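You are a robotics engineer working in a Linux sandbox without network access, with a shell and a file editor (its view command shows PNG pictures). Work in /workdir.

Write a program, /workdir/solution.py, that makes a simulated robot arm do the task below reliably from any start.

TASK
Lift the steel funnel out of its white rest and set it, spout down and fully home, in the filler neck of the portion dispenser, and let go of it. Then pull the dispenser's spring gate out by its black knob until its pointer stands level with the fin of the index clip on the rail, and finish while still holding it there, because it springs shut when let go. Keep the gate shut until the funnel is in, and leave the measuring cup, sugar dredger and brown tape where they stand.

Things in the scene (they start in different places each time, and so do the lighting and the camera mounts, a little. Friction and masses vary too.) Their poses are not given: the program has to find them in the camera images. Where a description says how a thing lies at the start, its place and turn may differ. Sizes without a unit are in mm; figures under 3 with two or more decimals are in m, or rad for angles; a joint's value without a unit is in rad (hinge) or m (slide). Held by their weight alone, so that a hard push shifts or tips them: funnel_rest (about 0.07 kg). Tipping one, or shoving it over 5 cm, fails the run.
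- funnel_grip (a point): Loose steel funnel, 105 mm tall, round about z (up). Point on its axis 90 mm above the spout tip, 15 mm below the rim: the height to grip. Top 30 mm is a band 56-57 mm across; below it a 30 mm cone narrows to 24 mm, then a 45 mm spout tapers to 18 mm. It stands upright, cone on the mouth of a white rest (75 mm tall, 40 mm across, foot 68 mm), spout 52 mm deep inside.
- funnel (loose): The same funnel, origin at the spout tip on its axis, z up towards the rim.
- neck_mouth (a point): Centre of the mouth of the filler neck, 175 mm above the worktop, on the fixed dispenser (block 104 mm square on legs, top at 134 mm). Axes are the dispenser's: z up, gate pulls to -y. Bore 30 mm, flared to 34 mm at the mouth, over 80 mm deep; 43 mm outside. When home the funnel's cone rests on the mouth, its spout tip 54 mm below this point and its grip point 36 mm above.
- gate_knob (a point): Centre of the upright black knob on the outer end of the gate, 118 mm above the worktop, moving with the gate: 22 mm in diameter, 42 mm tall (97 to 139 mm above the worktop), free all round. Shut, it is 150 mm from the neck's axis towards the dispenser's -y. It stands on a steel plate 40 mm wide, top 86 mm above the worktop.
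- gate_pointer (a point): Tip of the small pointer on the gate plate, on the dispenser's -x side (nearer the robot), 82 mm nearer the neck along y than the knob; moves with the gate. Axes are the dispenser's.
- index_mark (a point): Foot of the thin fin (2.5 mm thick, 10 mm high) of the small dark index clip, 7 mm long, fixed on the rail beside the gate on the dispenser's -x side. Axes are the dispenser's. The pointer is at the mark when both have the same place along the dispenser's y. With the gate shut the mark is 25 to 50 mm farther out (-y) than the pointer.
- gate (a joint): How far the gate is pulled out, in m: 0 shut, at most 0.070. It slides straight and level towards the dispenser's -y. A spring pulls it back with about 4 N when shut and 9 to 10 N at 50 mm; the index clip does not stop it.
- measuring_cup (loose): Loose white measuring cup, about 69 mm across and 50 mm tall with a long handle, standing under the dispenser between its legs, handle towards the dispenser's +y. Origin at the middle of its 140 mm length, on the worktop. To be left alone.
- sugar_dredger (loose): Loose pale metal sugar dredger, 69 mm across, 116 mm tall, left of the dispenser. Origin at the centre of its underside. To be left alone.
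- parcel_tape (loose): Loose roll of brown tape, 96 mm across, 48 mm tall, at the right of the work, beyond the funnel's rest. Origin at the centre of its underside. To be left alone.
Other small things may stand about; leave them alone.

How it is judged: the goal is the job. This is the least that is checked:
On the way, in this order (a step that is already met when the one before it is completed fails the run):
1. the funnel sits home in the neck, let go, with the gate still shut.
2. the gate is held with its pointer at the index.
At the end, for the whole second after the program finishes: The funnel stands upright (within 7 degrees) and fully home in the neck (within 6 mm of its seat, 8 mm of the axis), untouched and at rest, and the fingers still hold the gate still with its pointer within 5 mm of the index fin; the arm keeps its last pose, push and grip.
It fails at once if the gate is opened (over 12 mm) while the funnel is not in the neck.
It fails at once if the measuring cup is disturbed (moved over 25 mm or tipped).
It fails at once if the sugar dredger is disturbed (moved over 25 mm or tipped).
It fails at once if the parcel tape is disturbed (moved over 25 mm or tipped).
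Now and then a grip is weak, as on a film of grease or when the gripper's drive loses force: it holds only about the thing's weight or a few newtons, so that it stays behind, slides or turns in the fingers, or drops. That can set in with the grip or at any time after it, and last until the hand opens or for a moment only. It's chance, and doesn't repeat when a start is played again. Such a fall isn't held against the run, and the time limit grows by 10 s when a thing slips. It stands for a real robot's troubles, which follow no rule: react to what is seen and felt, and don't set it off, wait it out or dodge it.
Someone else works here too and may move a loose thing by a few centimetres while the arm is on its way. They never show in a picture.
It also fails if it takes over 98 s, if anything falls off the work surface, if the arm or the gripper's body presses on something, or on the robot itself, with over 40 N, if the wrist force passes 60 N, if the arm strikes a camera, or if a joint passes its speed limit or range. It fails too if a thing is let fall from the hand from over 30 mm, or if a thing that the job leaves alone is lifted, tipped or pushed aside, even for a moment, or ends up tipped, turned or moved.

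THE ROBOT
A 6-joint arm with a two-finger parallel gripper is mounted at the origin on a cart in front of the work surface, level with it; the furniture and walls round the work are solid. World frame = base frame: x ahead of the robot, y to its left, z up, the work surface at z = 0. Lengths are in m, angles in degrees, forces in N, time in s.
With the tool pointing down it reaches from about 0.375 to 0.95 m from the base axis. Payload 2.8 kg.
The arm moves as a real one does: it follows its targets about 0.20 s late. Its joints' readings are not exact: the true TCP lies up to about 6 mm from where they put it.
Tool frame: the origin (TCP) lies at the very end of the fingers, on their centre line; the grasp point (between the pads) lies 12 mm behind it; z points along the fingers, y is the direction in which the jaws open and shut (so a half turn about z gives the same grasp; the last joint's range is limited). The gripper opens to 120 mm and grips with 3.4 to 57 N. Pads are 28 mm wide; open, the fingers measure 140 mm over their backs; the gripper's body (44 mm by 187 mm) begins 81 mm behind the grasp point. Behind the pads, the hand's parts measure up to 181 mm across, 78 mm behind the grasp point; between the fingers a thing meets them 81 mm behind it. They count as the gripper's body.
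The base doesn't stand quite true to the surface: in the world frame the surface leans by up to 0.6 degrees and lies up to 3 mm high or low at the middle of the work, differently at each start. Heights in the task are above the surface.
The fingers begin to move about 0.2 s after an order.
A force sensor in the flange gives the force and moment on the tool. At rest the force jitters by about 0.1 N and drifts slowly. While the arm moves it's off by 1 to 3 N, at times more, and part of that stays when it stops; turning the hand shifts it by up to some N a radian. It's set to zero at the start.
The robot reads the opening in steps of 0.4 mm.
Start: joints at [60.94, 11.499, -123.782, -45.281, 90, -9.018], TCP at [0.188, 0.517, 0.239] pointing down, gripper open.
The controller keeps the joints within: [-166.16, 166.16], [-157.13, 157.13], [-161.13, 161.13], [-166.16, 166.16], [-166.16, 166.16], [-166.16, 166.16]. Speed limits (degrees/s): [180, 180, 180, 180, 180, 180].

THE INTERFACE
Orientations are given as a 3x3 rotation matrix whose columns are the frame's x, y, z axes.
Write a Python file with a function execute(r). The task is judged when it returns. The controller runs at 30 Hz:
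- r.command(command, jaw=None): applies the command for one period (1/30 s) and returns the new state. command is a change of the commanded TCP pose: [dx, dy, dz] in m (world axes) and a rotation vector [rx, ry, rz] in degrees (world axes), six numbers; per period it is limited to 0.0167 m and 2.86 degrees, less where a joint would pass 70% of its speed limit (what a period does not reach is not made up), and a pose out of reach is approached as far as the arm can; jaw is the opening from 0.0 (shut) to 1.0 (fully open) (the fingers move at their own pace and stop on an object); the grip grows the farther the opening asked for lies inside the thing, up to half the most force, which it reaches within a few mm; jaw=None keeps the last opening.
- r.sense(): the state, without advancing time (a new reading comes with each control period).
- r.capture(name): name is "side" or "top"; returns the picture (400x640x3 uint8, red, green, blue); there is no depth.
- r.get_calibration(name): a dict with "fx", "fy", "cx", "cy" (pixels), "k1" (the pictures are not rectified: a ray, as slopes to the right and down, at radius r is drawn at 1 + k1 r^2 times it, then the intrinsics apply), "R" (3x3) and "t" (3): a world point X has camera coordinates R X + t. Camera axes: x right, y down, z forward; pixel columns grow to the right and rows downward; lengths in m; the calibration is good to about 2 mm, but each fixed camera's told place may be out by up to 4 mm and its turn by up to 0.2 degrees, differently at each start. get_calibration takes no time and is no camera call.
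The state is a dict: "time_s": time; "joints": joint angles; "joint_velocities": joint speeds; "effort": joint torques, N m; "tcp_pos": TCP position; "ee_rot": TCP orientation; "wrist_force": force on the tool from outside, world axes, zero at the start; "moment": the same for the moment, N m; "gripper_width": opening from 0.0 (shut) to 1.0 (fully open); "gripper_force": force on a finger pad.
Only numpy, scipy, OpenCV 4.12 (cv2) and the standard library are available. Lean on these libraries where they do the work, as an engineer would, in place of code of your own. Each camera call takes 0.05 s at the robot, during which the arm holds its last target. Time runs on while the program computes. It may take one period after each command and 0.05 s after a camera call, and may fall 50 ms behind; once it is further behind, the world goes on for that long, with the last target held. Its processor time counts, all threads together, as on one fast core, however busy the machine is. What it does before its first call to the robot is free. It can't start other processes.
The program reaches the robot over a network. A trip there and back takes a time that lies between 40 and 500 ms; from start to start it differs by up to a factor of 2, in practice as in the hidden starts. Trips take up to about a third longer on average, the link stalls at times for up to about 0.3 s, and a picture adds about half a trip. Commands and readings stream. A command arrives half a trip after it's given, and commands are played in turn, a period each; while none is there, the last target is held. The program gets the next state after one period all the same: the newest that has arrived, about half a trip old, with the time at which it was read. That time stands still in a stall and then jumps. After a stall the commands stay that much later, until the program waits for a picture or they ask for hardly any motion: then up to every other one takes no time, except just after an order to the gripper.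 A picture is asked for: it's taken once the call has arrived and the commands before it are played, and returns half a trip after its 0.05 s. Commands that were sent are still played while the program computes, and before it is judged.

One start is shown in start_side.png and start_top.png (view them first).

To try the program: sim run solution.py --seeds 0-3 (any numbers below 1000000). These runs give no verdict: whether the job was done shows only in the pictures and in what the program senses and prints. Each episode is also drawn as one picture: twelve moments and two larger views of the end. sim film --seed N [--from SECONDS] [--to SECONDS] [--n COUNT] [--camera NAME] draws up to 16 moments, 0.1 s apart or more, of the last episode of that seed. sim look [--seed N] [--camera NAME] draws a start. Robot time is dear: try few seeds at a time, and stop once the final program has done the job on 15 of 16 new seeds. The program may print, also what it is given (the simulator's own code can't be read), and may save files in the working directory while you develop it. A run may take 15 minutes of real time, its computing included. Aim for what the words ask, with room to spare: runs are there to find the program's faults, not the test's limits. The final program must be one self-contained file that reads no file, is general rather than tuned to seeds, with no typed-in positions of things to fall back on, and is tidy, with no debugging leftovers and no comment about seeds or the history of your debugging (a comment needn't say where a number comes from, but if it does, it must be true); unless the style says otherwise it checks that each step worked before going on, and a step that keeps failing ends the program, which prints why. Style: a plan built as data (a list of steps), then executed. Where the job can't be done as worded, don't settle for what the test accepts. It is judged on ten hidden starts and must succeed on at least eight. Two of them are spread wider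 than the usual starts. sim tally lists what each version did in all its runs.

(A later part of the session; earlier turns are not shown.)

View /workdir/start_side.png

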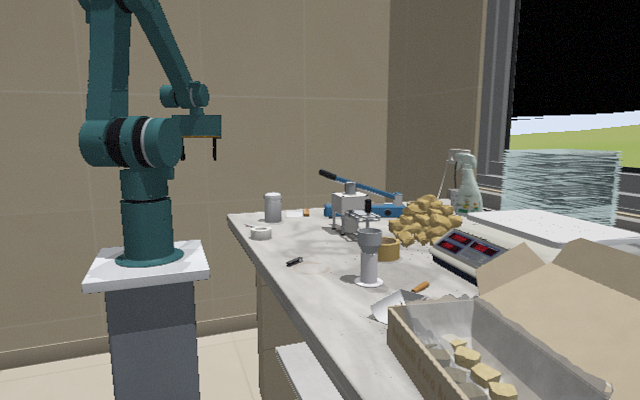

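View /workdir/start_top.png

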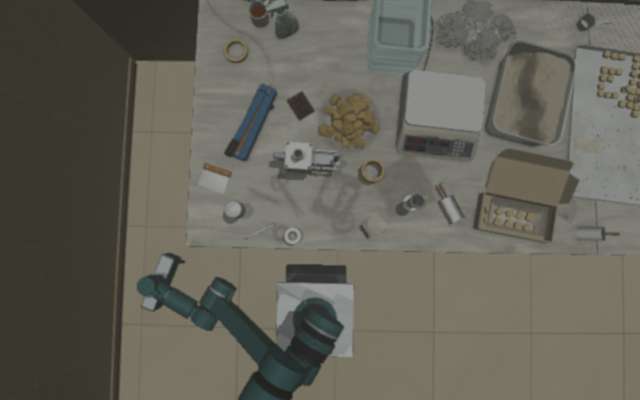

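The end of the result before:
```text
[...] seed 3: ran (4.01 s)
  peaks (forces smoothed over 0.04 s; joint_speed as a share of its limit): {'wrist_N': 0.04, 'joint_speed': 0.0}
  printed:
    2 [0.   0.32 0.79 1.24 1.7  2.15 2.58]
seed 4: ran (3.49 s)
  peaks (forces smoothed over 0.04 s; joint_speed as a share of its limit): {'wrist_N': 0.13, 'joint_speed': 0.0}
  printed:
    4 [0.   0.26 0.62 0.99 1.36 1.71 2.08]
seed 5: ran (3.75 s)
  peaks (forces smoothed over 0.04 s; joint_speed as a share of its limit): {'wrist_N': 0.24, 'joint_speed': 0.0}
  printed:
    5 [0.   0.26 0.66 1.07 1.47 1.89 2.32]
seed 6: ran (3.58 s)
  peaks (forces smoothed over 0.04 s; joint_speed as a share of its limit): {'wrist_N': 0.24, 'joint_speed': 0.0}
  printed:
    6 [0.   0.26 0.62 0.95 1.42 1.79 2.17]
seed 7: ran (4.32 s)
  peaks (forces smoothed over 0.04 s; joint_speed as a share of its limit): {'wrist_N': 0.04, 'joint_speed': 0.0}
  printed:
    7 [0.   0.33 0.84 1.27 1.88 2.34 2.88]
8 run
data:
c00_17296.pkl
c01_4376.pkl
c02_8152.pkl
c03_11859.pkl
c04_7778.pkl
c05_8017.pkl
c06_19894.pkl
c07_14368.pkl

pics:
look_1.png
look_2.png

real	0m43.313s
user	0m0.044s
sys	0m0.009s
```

```bash
cd /workdir; cat > v.py <<E
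import cv2,numpy as np,pickle,glob
D=[pickle.load(open(f,'rb')) for f in sorted(glob.glob('data/c*'))]
for d in D:
  for n in('top','side'):
    c=d['cal'][n];print(n,np.round(-c['R'].T@c['t'],3),round(c['fx']),round(c['k1'],3),np.std(d[n][0].astype(float)-d[n][1])/1.41, d[n][0].mean(),d[n][1].mean())
  print(d['s']['tcp_pos'])
def mos(L,k): return np.vstack([np.hstack(L[i:i+k]) for i in range(0,len(L),k)])
cv2.imwrite('z1.png',mos([cv2.resize(np.mean(d['top'],0)[100:270,200:480,::-1],None,fx=3,fy=3,interpolation=cv2.INTER_CUBIC) for d in D],2))
cv2.imwrite('z2.png',mos([cv2.resize(np.mean(d['side'],0)[150:320,220:500,::-1],None,fx=3,fy=3,interpolation=cv2.INTER_CUBIC) for d in D],2))
E
python3 v.py
```

View /workdir/z1.png

View /workdir/z2.png

```text
top [ 0.363 -0.015  1.86 ] 443 -0.054 0.7138391971047625 95.01875520833333 95.01898307291667
side [ 0.073 -1.229  0.332] 409 0.0 2.1884793238455886 126.20067057291666 126.19900260416667
[0.18613696 0.51248583 0.23203533]
top [0.397 0.006 1.835] 443 -0.054 0.6657995460956494 93.73870572916667 93.73695703125
side [ 0.072 -1.22   0.352] 409 0.0 2.23507069473471 120.13420963541667 120.13706380208333
[0.18607568 0.51248597 0.23204791]
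top [ 0.364 -0.008  1.852] 443 -0.054 0.6567622074964073 95.21278515625 95.21559375
side [ 0.048 -1.231  0.328] 409 0.0 2.3166335058007093 113.03842838541667 113.03923958333333
[0.18797606 0.51569918 0.23757399]
top [0.38  0.006 1.839] 443 -0.054 0.6413498012919975 96.19765625 96.19775390625
side [ 0.051 -1.227  0.321] 409 0.0 2.263568664189232 117.18886588541666 117.18968489583334
[0.18762652 0.51519701 0.23480394]
top [0.395 0.006 1.835] 443 -0.054 0.67865627638138 96.40136197916667 96.40016927083333
side [ 0.06  -1.218  0.356] 409 0.0 2.528981310276551 111.21010807291667 111.20131119791667
[0.18762272 0.51523115 0.23484908]
top [ 0.358 -0.012  1.86 ] 443 -0.054 0.6833204497618914 93.63244270833333 93.63094791666667
side [ 0.081 -1.233  0.321] 409 0.0 2.2904925624021533 119.52895442708333 119.52822526041666
[0.18635337 0.51286685 0.23453277]
top [ 0.38  -0.019  1.864] 443 -0.054 0.6993839789742852 85.39318229166666 85.39455078125
side [ 0.057 -1.233  0.351] 409 0.0 2.3123352473918817 114.6463359375 114.64278255208333
[0.18628868 0.51285509 0.23449957]
top [ 0.375 -0.     1.831] 443 -0.054 0.7207370196401115 83.9128125 83.91309635416667
side [ 0.052 -1.248  0.307] 409 0.0 2.352498097227318 122.67590885416666 122.680578125
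[0.18796249 0.51572094 0.23759635]
[ WARN:0@0.542] global loadsave.cpp:1063 imwrite_ Unsupported depth image for selected encoder is fallbacked to CV_8U.
```

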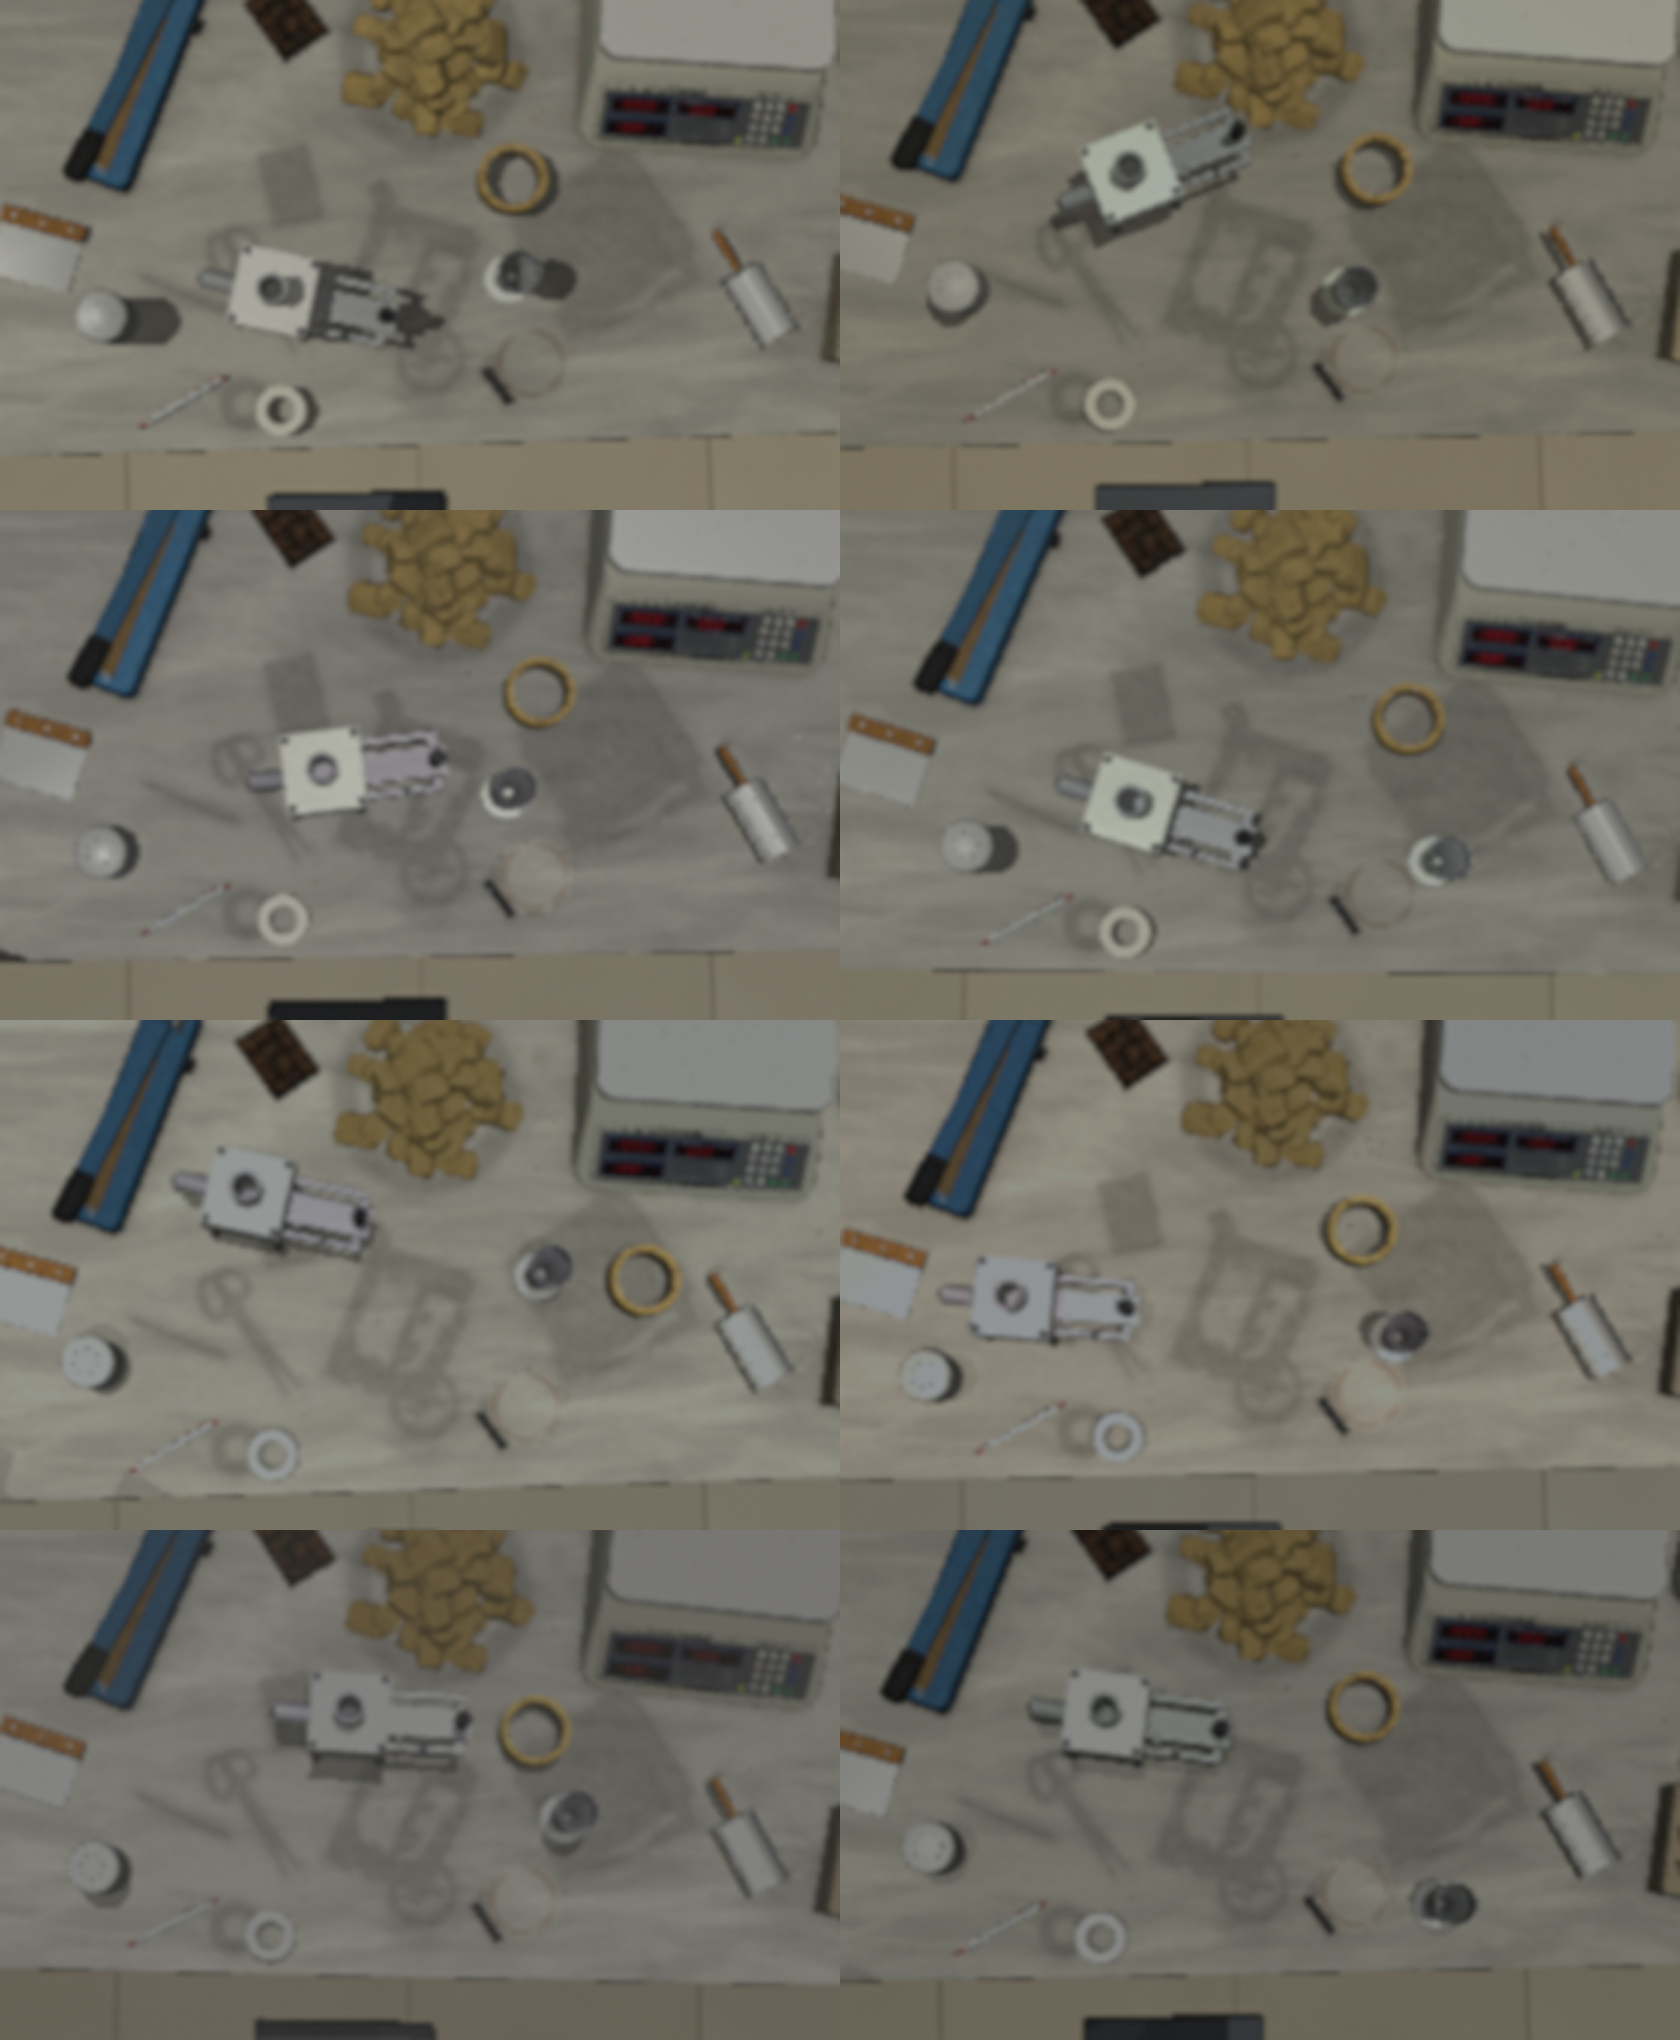

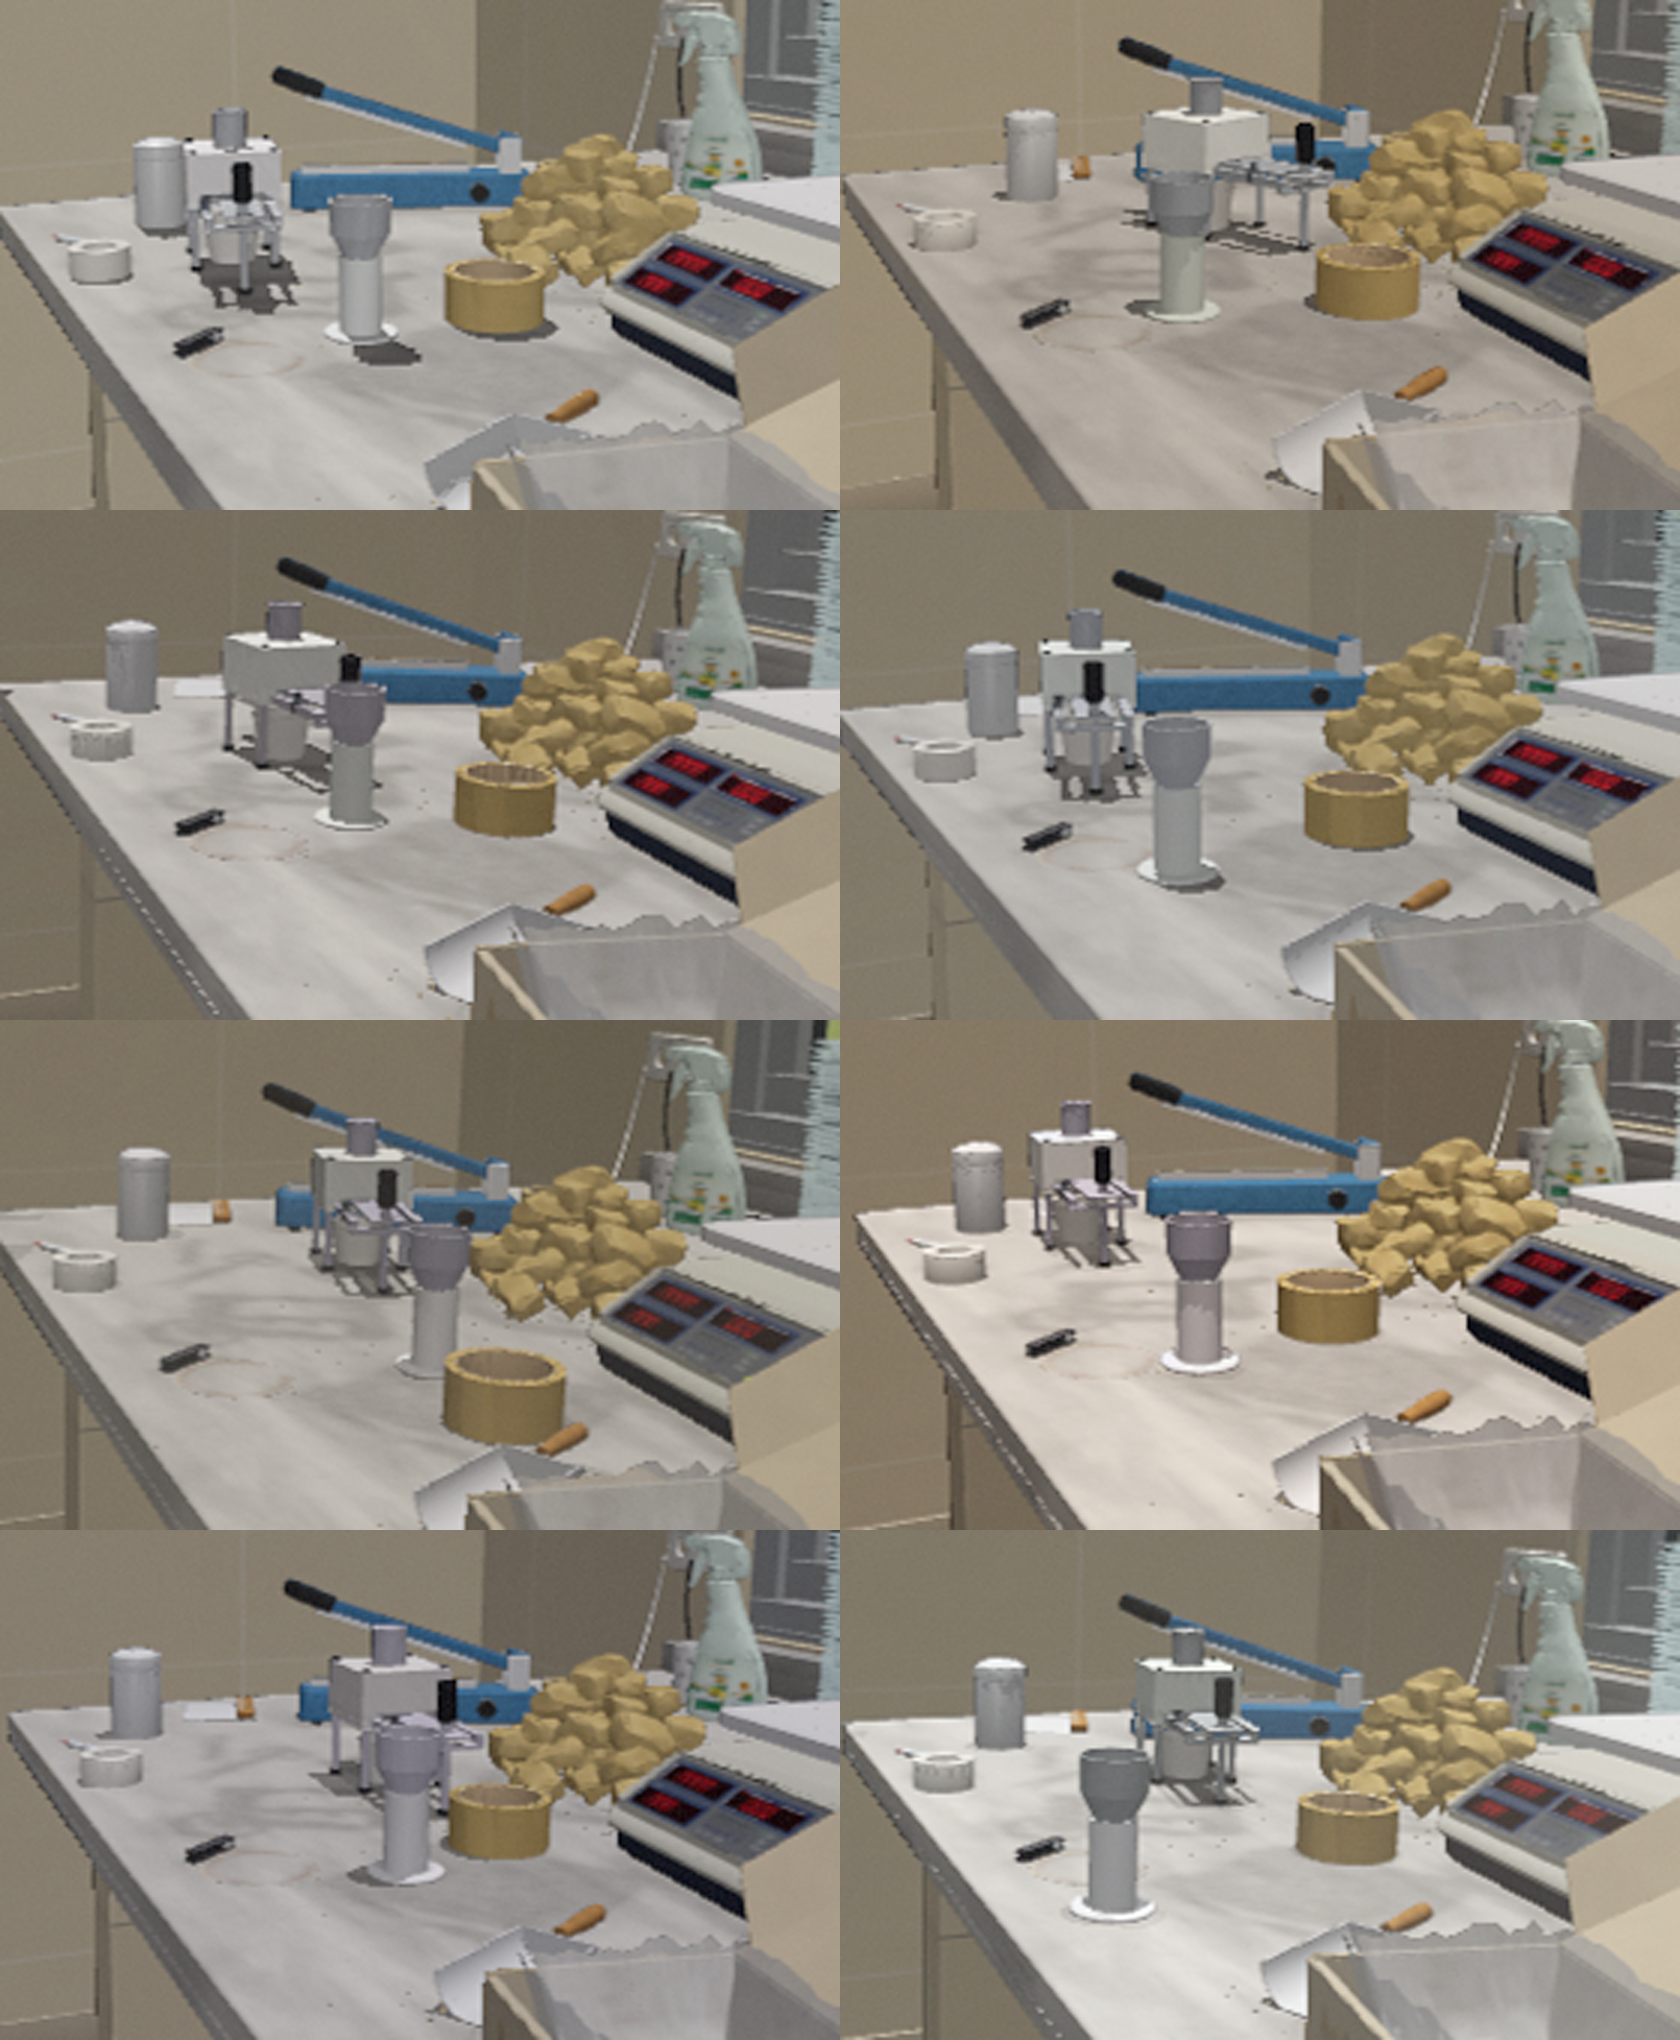

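```bash
cd /workdir; cat > per.py <<'E'
import cv2
import numpy as np
from scipy import ndimage, optimize

BLOCK_HALF, BLOCK_TOP = 0.052, 0.134
NECK_TOP, NECK_RADIUS = 0.175, 0.0215
KNOB_OUT, KNOB_MID, KNOB_TOP, KNOB_RADIUS = 0.150, 0.118, 0.139, 0.011
WORK_X, WORK_Y = (0.33, 0.95), (-0.60, 0.45)

class View:
    def __init__(self, cal, frames):
        self.cal = cal
        self.rgb = np.mean(frames, axis=0, dtype=np.float32)
        self.grey = self.rgb.mean(axis=2)
        self.eye = -cal["R"].T @ cal["t"]
    def project(self, pts):
        c = self.cal
        p = np.asarray(pts) @ c["R"].T + c["t"]
        s = p[..., :2] / p[..., 2:]
        s = s * (1 + c["k1"] * (s * s).sum(-1, keepdims=True))
        return s * [c["fx"], c["fy"]] + [c["cx"], c["cy"]]
    def sample(self, pts, img=None, order=1):
        uv = self.project(pts)
        return ndimage.map_coordinates(self.grey if img is None else img, [uv[..., 1], uv[..., 0]], order=order, mode="nearest")

def place(pts, x, y, yaw):
    c, s = np.cos(yaw), np.sin(yaw)
    return np.asarray(pts, float) @ np.array([[c, s, 0], [-s, c, 0], [0, 0, 1]]) + [x, y, 0]
def grid(xs, ys, z):
    X, Y = np.meshgrid(xs, ys, indexing="ij")
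    return np.stack([X, Y, np.full_like(X, z)], -1)

def find_dispenser(top):
    step = 0.004
    xs, ys = np.arange(*WORK_X, step), np.arange(*WORK_Y, step)
    plan = np.log(top.sample(grid(xs, ys, BLOCK_TOP)) + 10)
    k = np.arange(-45, 46) * step
    best = (-9,)
    for yaw in np.radians(np.arange(-70, 71, 2.5)):
        u, v, _ = np.moveaxis(place(grid(k, k, 0), 0, 0, -yaw), -1, 0)
        sq, r, rk = np.maximum(abs(u), abs(v)), np.hypot(u, v), np.hypot(u, v + KNOB_OUT)
        m = lambda mask: cv2.filter2D(plan, -1, (mask / mask.sum()).astype(np.float32))
        lid = m((sq < 0.048) & (r > 0.034))
        cues = [lid - m((sq > 0.056) & (sq < 0.064)), lid - m(r < 0.018), m((rk > .016) & (rk < .026)) - m(rk < 0.009)]
        score = np.prod(np.clip(cues, 0, None), axis=0) ** (1 / 3)
        i, j = np.unravel_index(score.argmax(), score.shape)
        best = max(best, (score[i, j], xs[i], ys[j], yaw))
    t = np.linspace(-0.036, 0.036, 19)
    def ring(h):
        side = np.c_[t, np.full_like(t, h), np.full_like(t, BLOCK_TOP)]
        return np.concatenate([place(side, 0, 0, a * np.pi / 2) for a in range(4)])
    a = np.linspace(0, 2 * np.pi, 12, endpoint=False)
    knob = np.c_[.006 * np.cos(a), .006 * np.sin(a) - KNOB_OUT, np.full(12, KNOB_MID + .005)]
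    def cost(p):
        f = lambda q: top.sample(place(q, *p)).mean()
        return f(ring(0.055)) - f(ring(0.049)) + 0.3 * f(knob)
    p0 = np.array(best[1:])
    p = optimize.minimize(cost, p0, method="Nelder-Mead", options=dict(initial_simplex=p0 + np.vstack([np.zeros(3), np.diag([.003, .003, .03])]), xatol=1e-4)).x
    return p, best[0]
E
cat > v.py <<'E'
import cv2,numpy as np,pickle,glob,time
from per import *
D=[pickle.load(open(f,'rb')) for f in sorted(glob.glob('data/c*'))]
def mos(L,k): return np.vstack([np.hstack(L[i:i+k]) for i in range(0,len(L),k)])
L=[]
for d in D:
    top=View(d['cal']['top'],d['top']);t=time.time();p,s=find_dispenser(top);print(p,s,time.time()-t)
    im=top.sample(place(grid(np.arange(.07,-.07,-.0004),np.arange(.07,-.19,-.0004),.086),*p),order=3)
    L.append(im/im.max()*255)
L+=[np.mean(L,0),np.median(L,0)]
cv2.imwrite('z1.png',mos(L,2).astype(np.uint8))
E
python3 v.py
```

View /workdir/z1.png

```text
[ 0.50552974  0.0994859  -0.24002279] 0.5364136 1.089310646057129
[0.64340156 0.06910548 0.36032044] 0.65482587 1.1981756687164307
[0.53762185 0.03548893 0.09896838] 0.4669643 1.2124252319335938
[ 0.51522996  0.08799503 -0.28778606] 0.5508758 1.254150629043579
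[ 0.68341703  0.12035152 -0.25016702] 0.47856426 1.2560615539550781
[ 0.53143635  0.22962995 -0.11498029] 0.3713045 1.0365104675292969
[ 0.64268928 -0.00480901 -0.04326169] 0.409872 1.2632708549499512
[ 0.63766535  0.08557297 -0.14415897] 0.50376517 0.8867909908294678
```

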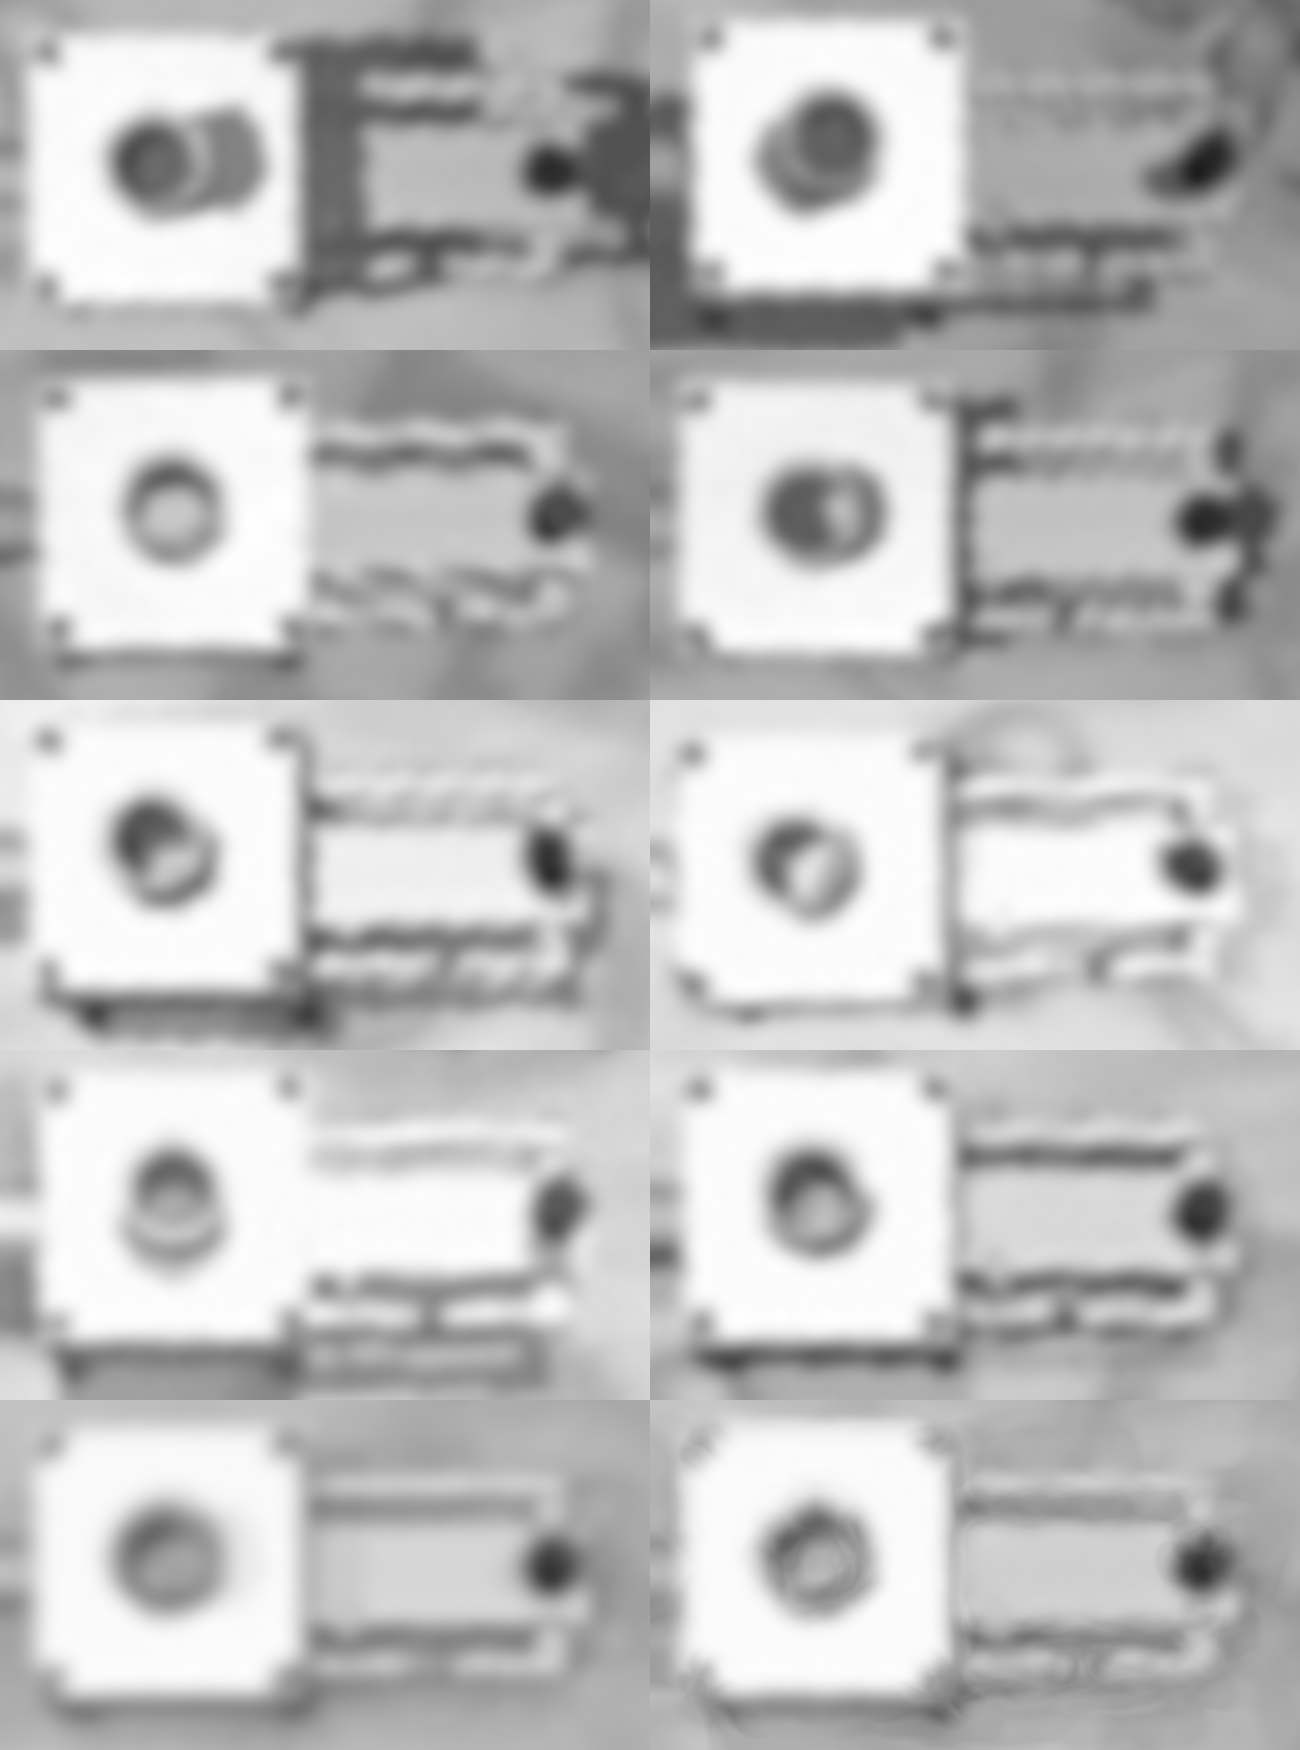

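```bash
cd /workdir; cat >> per.py <<'E'

FUNNEL = [(0.0, 0.009), (0.045, 0.012), (0.075, 0.028), (0.105, 0.0285)]
REST_TIP = 0.023
def unit(v):
    return v / np.linalg.norm(v, axis=-1, keepdims=True)
UP = np.array([0, 0, 1.0])
def outline(view, base, profile, n=8, axis=UP):
    """points and outward normals; base (...,3)"""
    base = np.asarray(base)[..., None, :]
    across = unit(np.cross(base - view.eye, axis))
    parts = []
    for (h0, r0), (h1, r1) in zip(profile, profile[1:]):
        t = np.linspace(0.15, 0.85, n)[:, None]
        for s in (-1, 1):
            parts.append((base + axis * (h0 + t * (h1 - h0)) + s * across * (r0 + t * (r1 - r0)), unit(s * across * (h1 - h0) - axis * (r1 - r0))))
    return parts
def arcs(base, z, r, count=8, n=4):
    base = np.asarray(base)[..., None, :]
    a = np.linspace(0, 2 * np.pi, count * n, endpoint=False)
    out = np.c_[np.cos(a), np.sin(a), 0 * a]
    return [(base + UP * z + r * o, o) for o in np.split(out, count)]
def steps(view, parts, gap):
    return np.array([(view.sample(p + gap * n) - view.sample(p - gap * n)).mean(-1) for p, n in parts])
def soft(x, k=15): return np.sign(x)*np.log1p(abs(x) / k)
def side_score(side, b):
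    body = outline(side, b, [(0.077, 0.0168), (0.098, 0.028), (0.128, 0.0285)], 5)
    post = outline(side, b, [(0.01, 0.02), (0.075, 0.02)], 6)
    s = soft(steps(side, body, .003))
    return (np.maximum(s, -.5 * s).sum(0) + abs(soft(steps(side, post, .003))).sum(0)) / 6
def top_score(top, b):
    rim = soft(steps(top, arcs(b, 0.128, 0.0285, 8, 3), .004), 8)
    foot = arcs(b, 0.003, 0.034, 8, 3)
    away = unit((b - top.eye) * [1, 1, 0])
    w = np.array([np.clip(-away @ n.mean(0), 0, None) for p, n in foot])
    f = (w * soft(-steps(top, foot, .004), 8)).sum(0) / w.sum(0)
    return 0.75 * rim.mean(0) + .25 * f
def peak(f, c, half, step):
    k = np.arange(-half, half + step / 2, step)
    g = grid(c[0] + k, c[1] + k, 0.).reshape(-1, 3)
    s = f(g)
    return g[s.argmax()], s.max()
def find_funnel(top, side):
    g = grid(np.arange(*WORK_X, .004), np.arange(*WORK_Y, .004), 0.)
    a = top_score(top, g)
    cand = np.argwhere((a == ndimage.maximum_filter(a, 5)))
    cand = sorted(cand, key=lambda c: -a[tuple(c)])[:12]
    res = []
    for c in cand:
        p, s = peak(lambda b: top_score(top, b), g[tuple(c)], .004, .0005)
        q, s2 = peak(lambda b: side_score(side, b), p, .012, .001)
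        res.append((s * s2, s, s2, p, q))
    return sorted(res, key=lambda x: -x[0])
E
cat > v.py <<'E'
import cv2,numpy as np,pickle,glob,time
from per import *
np.set_printoptions(precision=4,suppress=True)
D=[pickle.load(open(f,'rb')) for f in sorted(glob.glob('data/c*'))]
def mos(L,k): return np.vstack([np.hstack(L[i:i+k]) for i in range(0,len(L),k)])
L=[]
def crop(v,c,pts,h=25,f=8):
    u=np.round(v.project(c)).astype(int)-h
    im=cv2.resize(v.rgb[u[1]:u[1]+2*h,u[0]:u[0]+2*h,::-1],(400,400),interpolation=cv2.INTER_CUBIC).clip(0,255).astype(np.uint8)
    for q in (v.project(pts)-u+.5)*200/h-.5: cv2.circle(im,tuple(np.round(q).astype(int)),1,(0,0,255),-1)
    return im
for d in D:
    top=View(d['cal']['top'],d['top']);side=View(d['cal']['side'],d['side']);t=time.time();R=find_funnel(top,side);print(time.time()-t)
    for r in R[:3]:print(np.array(r[:3]),r[3],r[4]-r[3])
    p,q=R[0][3:]
    L.append(crop(top,p+UP*.07,np.vstack([a for a,_ in arcs(p,.128,.0285)+arcs(p,.003,.034)]),18))
    L.append(crop(side,q+UP*.07,np.vstack([a for a,_ in arcs(q,.128,.0285)+arcs(q,.003,.034)+outline(side,q+UP*.023,FUNNEL)]),35))
cv2.imwrite('z1.png',mos(L,4).astype(np.uint8))
E
python3 v.py
```

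View /workdir/z1.png

```text
1.2400572299957275
[1.5128 1.1477 1.3182] [ 0.5215 -0.22    0.    ] [-0.008 -0.012  0.   ]
[1.3654 1.1329 1.2053] [ 0.508 -0.268  0.   ] [-0.005  0.012  0.   ]
[1.093  1.4928 0.7322] [0.505  0.0885 0.    ] [-0.012 -0.003  0.   ]
1.2198598384857178
[0.7934 1.151  0.6893] [ 0.489  -0.2175  0.    ] [ 0.006 -0.012  0.   ]
[0.5581 0.9084 0.6144] [ 0.6565 -0.2565  0.    ] [0.002 0.009 0.   ]
[0.4514 0.8072 0.5592] [ 0.723 -0.364  0.   ] [-0.008 -0.007  0.   ]
1.3077247142791748
[1.7324 1.6115 1.075 ] [ 0.513 -0.212  0.   ] [-0.003 -0.012  0.   ]
[0.4476 0.9306 0.481 ] [0.699 0.329 0.   ] [ 0.012 -0.012  0.   ]
[0.3824 0.8063 0.4742] [ 0.723  -0.3735  0.    ] [-0.002 -0.002  0.   ]
0.8008420467376709
[1.9797 1.3705 1.4445] [ 0.4445 -0.321   0.    ] [ 0.    -0.001  0.   ]
[0.8466 1.0794 0.7843] [0.503  0.0815 0.    ] [-0.006 -0.012  0.   ]
[0.7935 1.1051 0.718 ] [0.5175 0.0835 0.    ] [ 0.012 -0.012  0.   ]
0.7759735584259033
[1.425  1.1976 1.1899] [ 0.574 -0.27   0.   ] [ 0.008 -0.003  0.   ]
[0.49   1.0947 0.4476] [0.6825 0.112  0.    ] [ 0.012 -0.012  0.   ]
[0.4726 0.8952 0.528 ] [ 0.558 -0.408  0.   ] [0.012 0.001 0.   ]
0.775540828704834
[2.6774 1.3334 2.008 ] [ 0.475  -0.2845  0.    ] [-0.003 -0.012  0.   ]
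[0.7851 0.8828 0.8893] [0.5385 0.226  0.    ] [ 0.001 -0.012  0.   ]
[0.5242 0.9834 0.5331] [0.5215 0.2305 0.    ] [-0.01  0.01  0.  ]
0.7874009609222412
[0.7142 1.0159 0.703 ] [ 0.518 -0.305  0.   ] [-0.001 -0.005  0.   ]
[0.4105 0.6803 0.6033] [0.568 0.017 0.   ] [-0.001 -0.012  0.   ]
[0.3806 0.8306 0.4582] [0.6115 0.074  0.    ] [ 0.012 -0.011  0.   ]
0.7664728164672852
[1.4723 0.9149 1.6092] [ 0.384  -0.3555  0.    ] [-0.007 -0.011  0.   ]
[0.9462 0.7537 1.2554] [ 0.3915 -0.3295  0.    ] [-0.006 -0.012  0.   ]
[0.551  0.7313 0.7534] [ 0.6515 -0.2605  0.    ] [-0.008 -0.002  0.   ]
```

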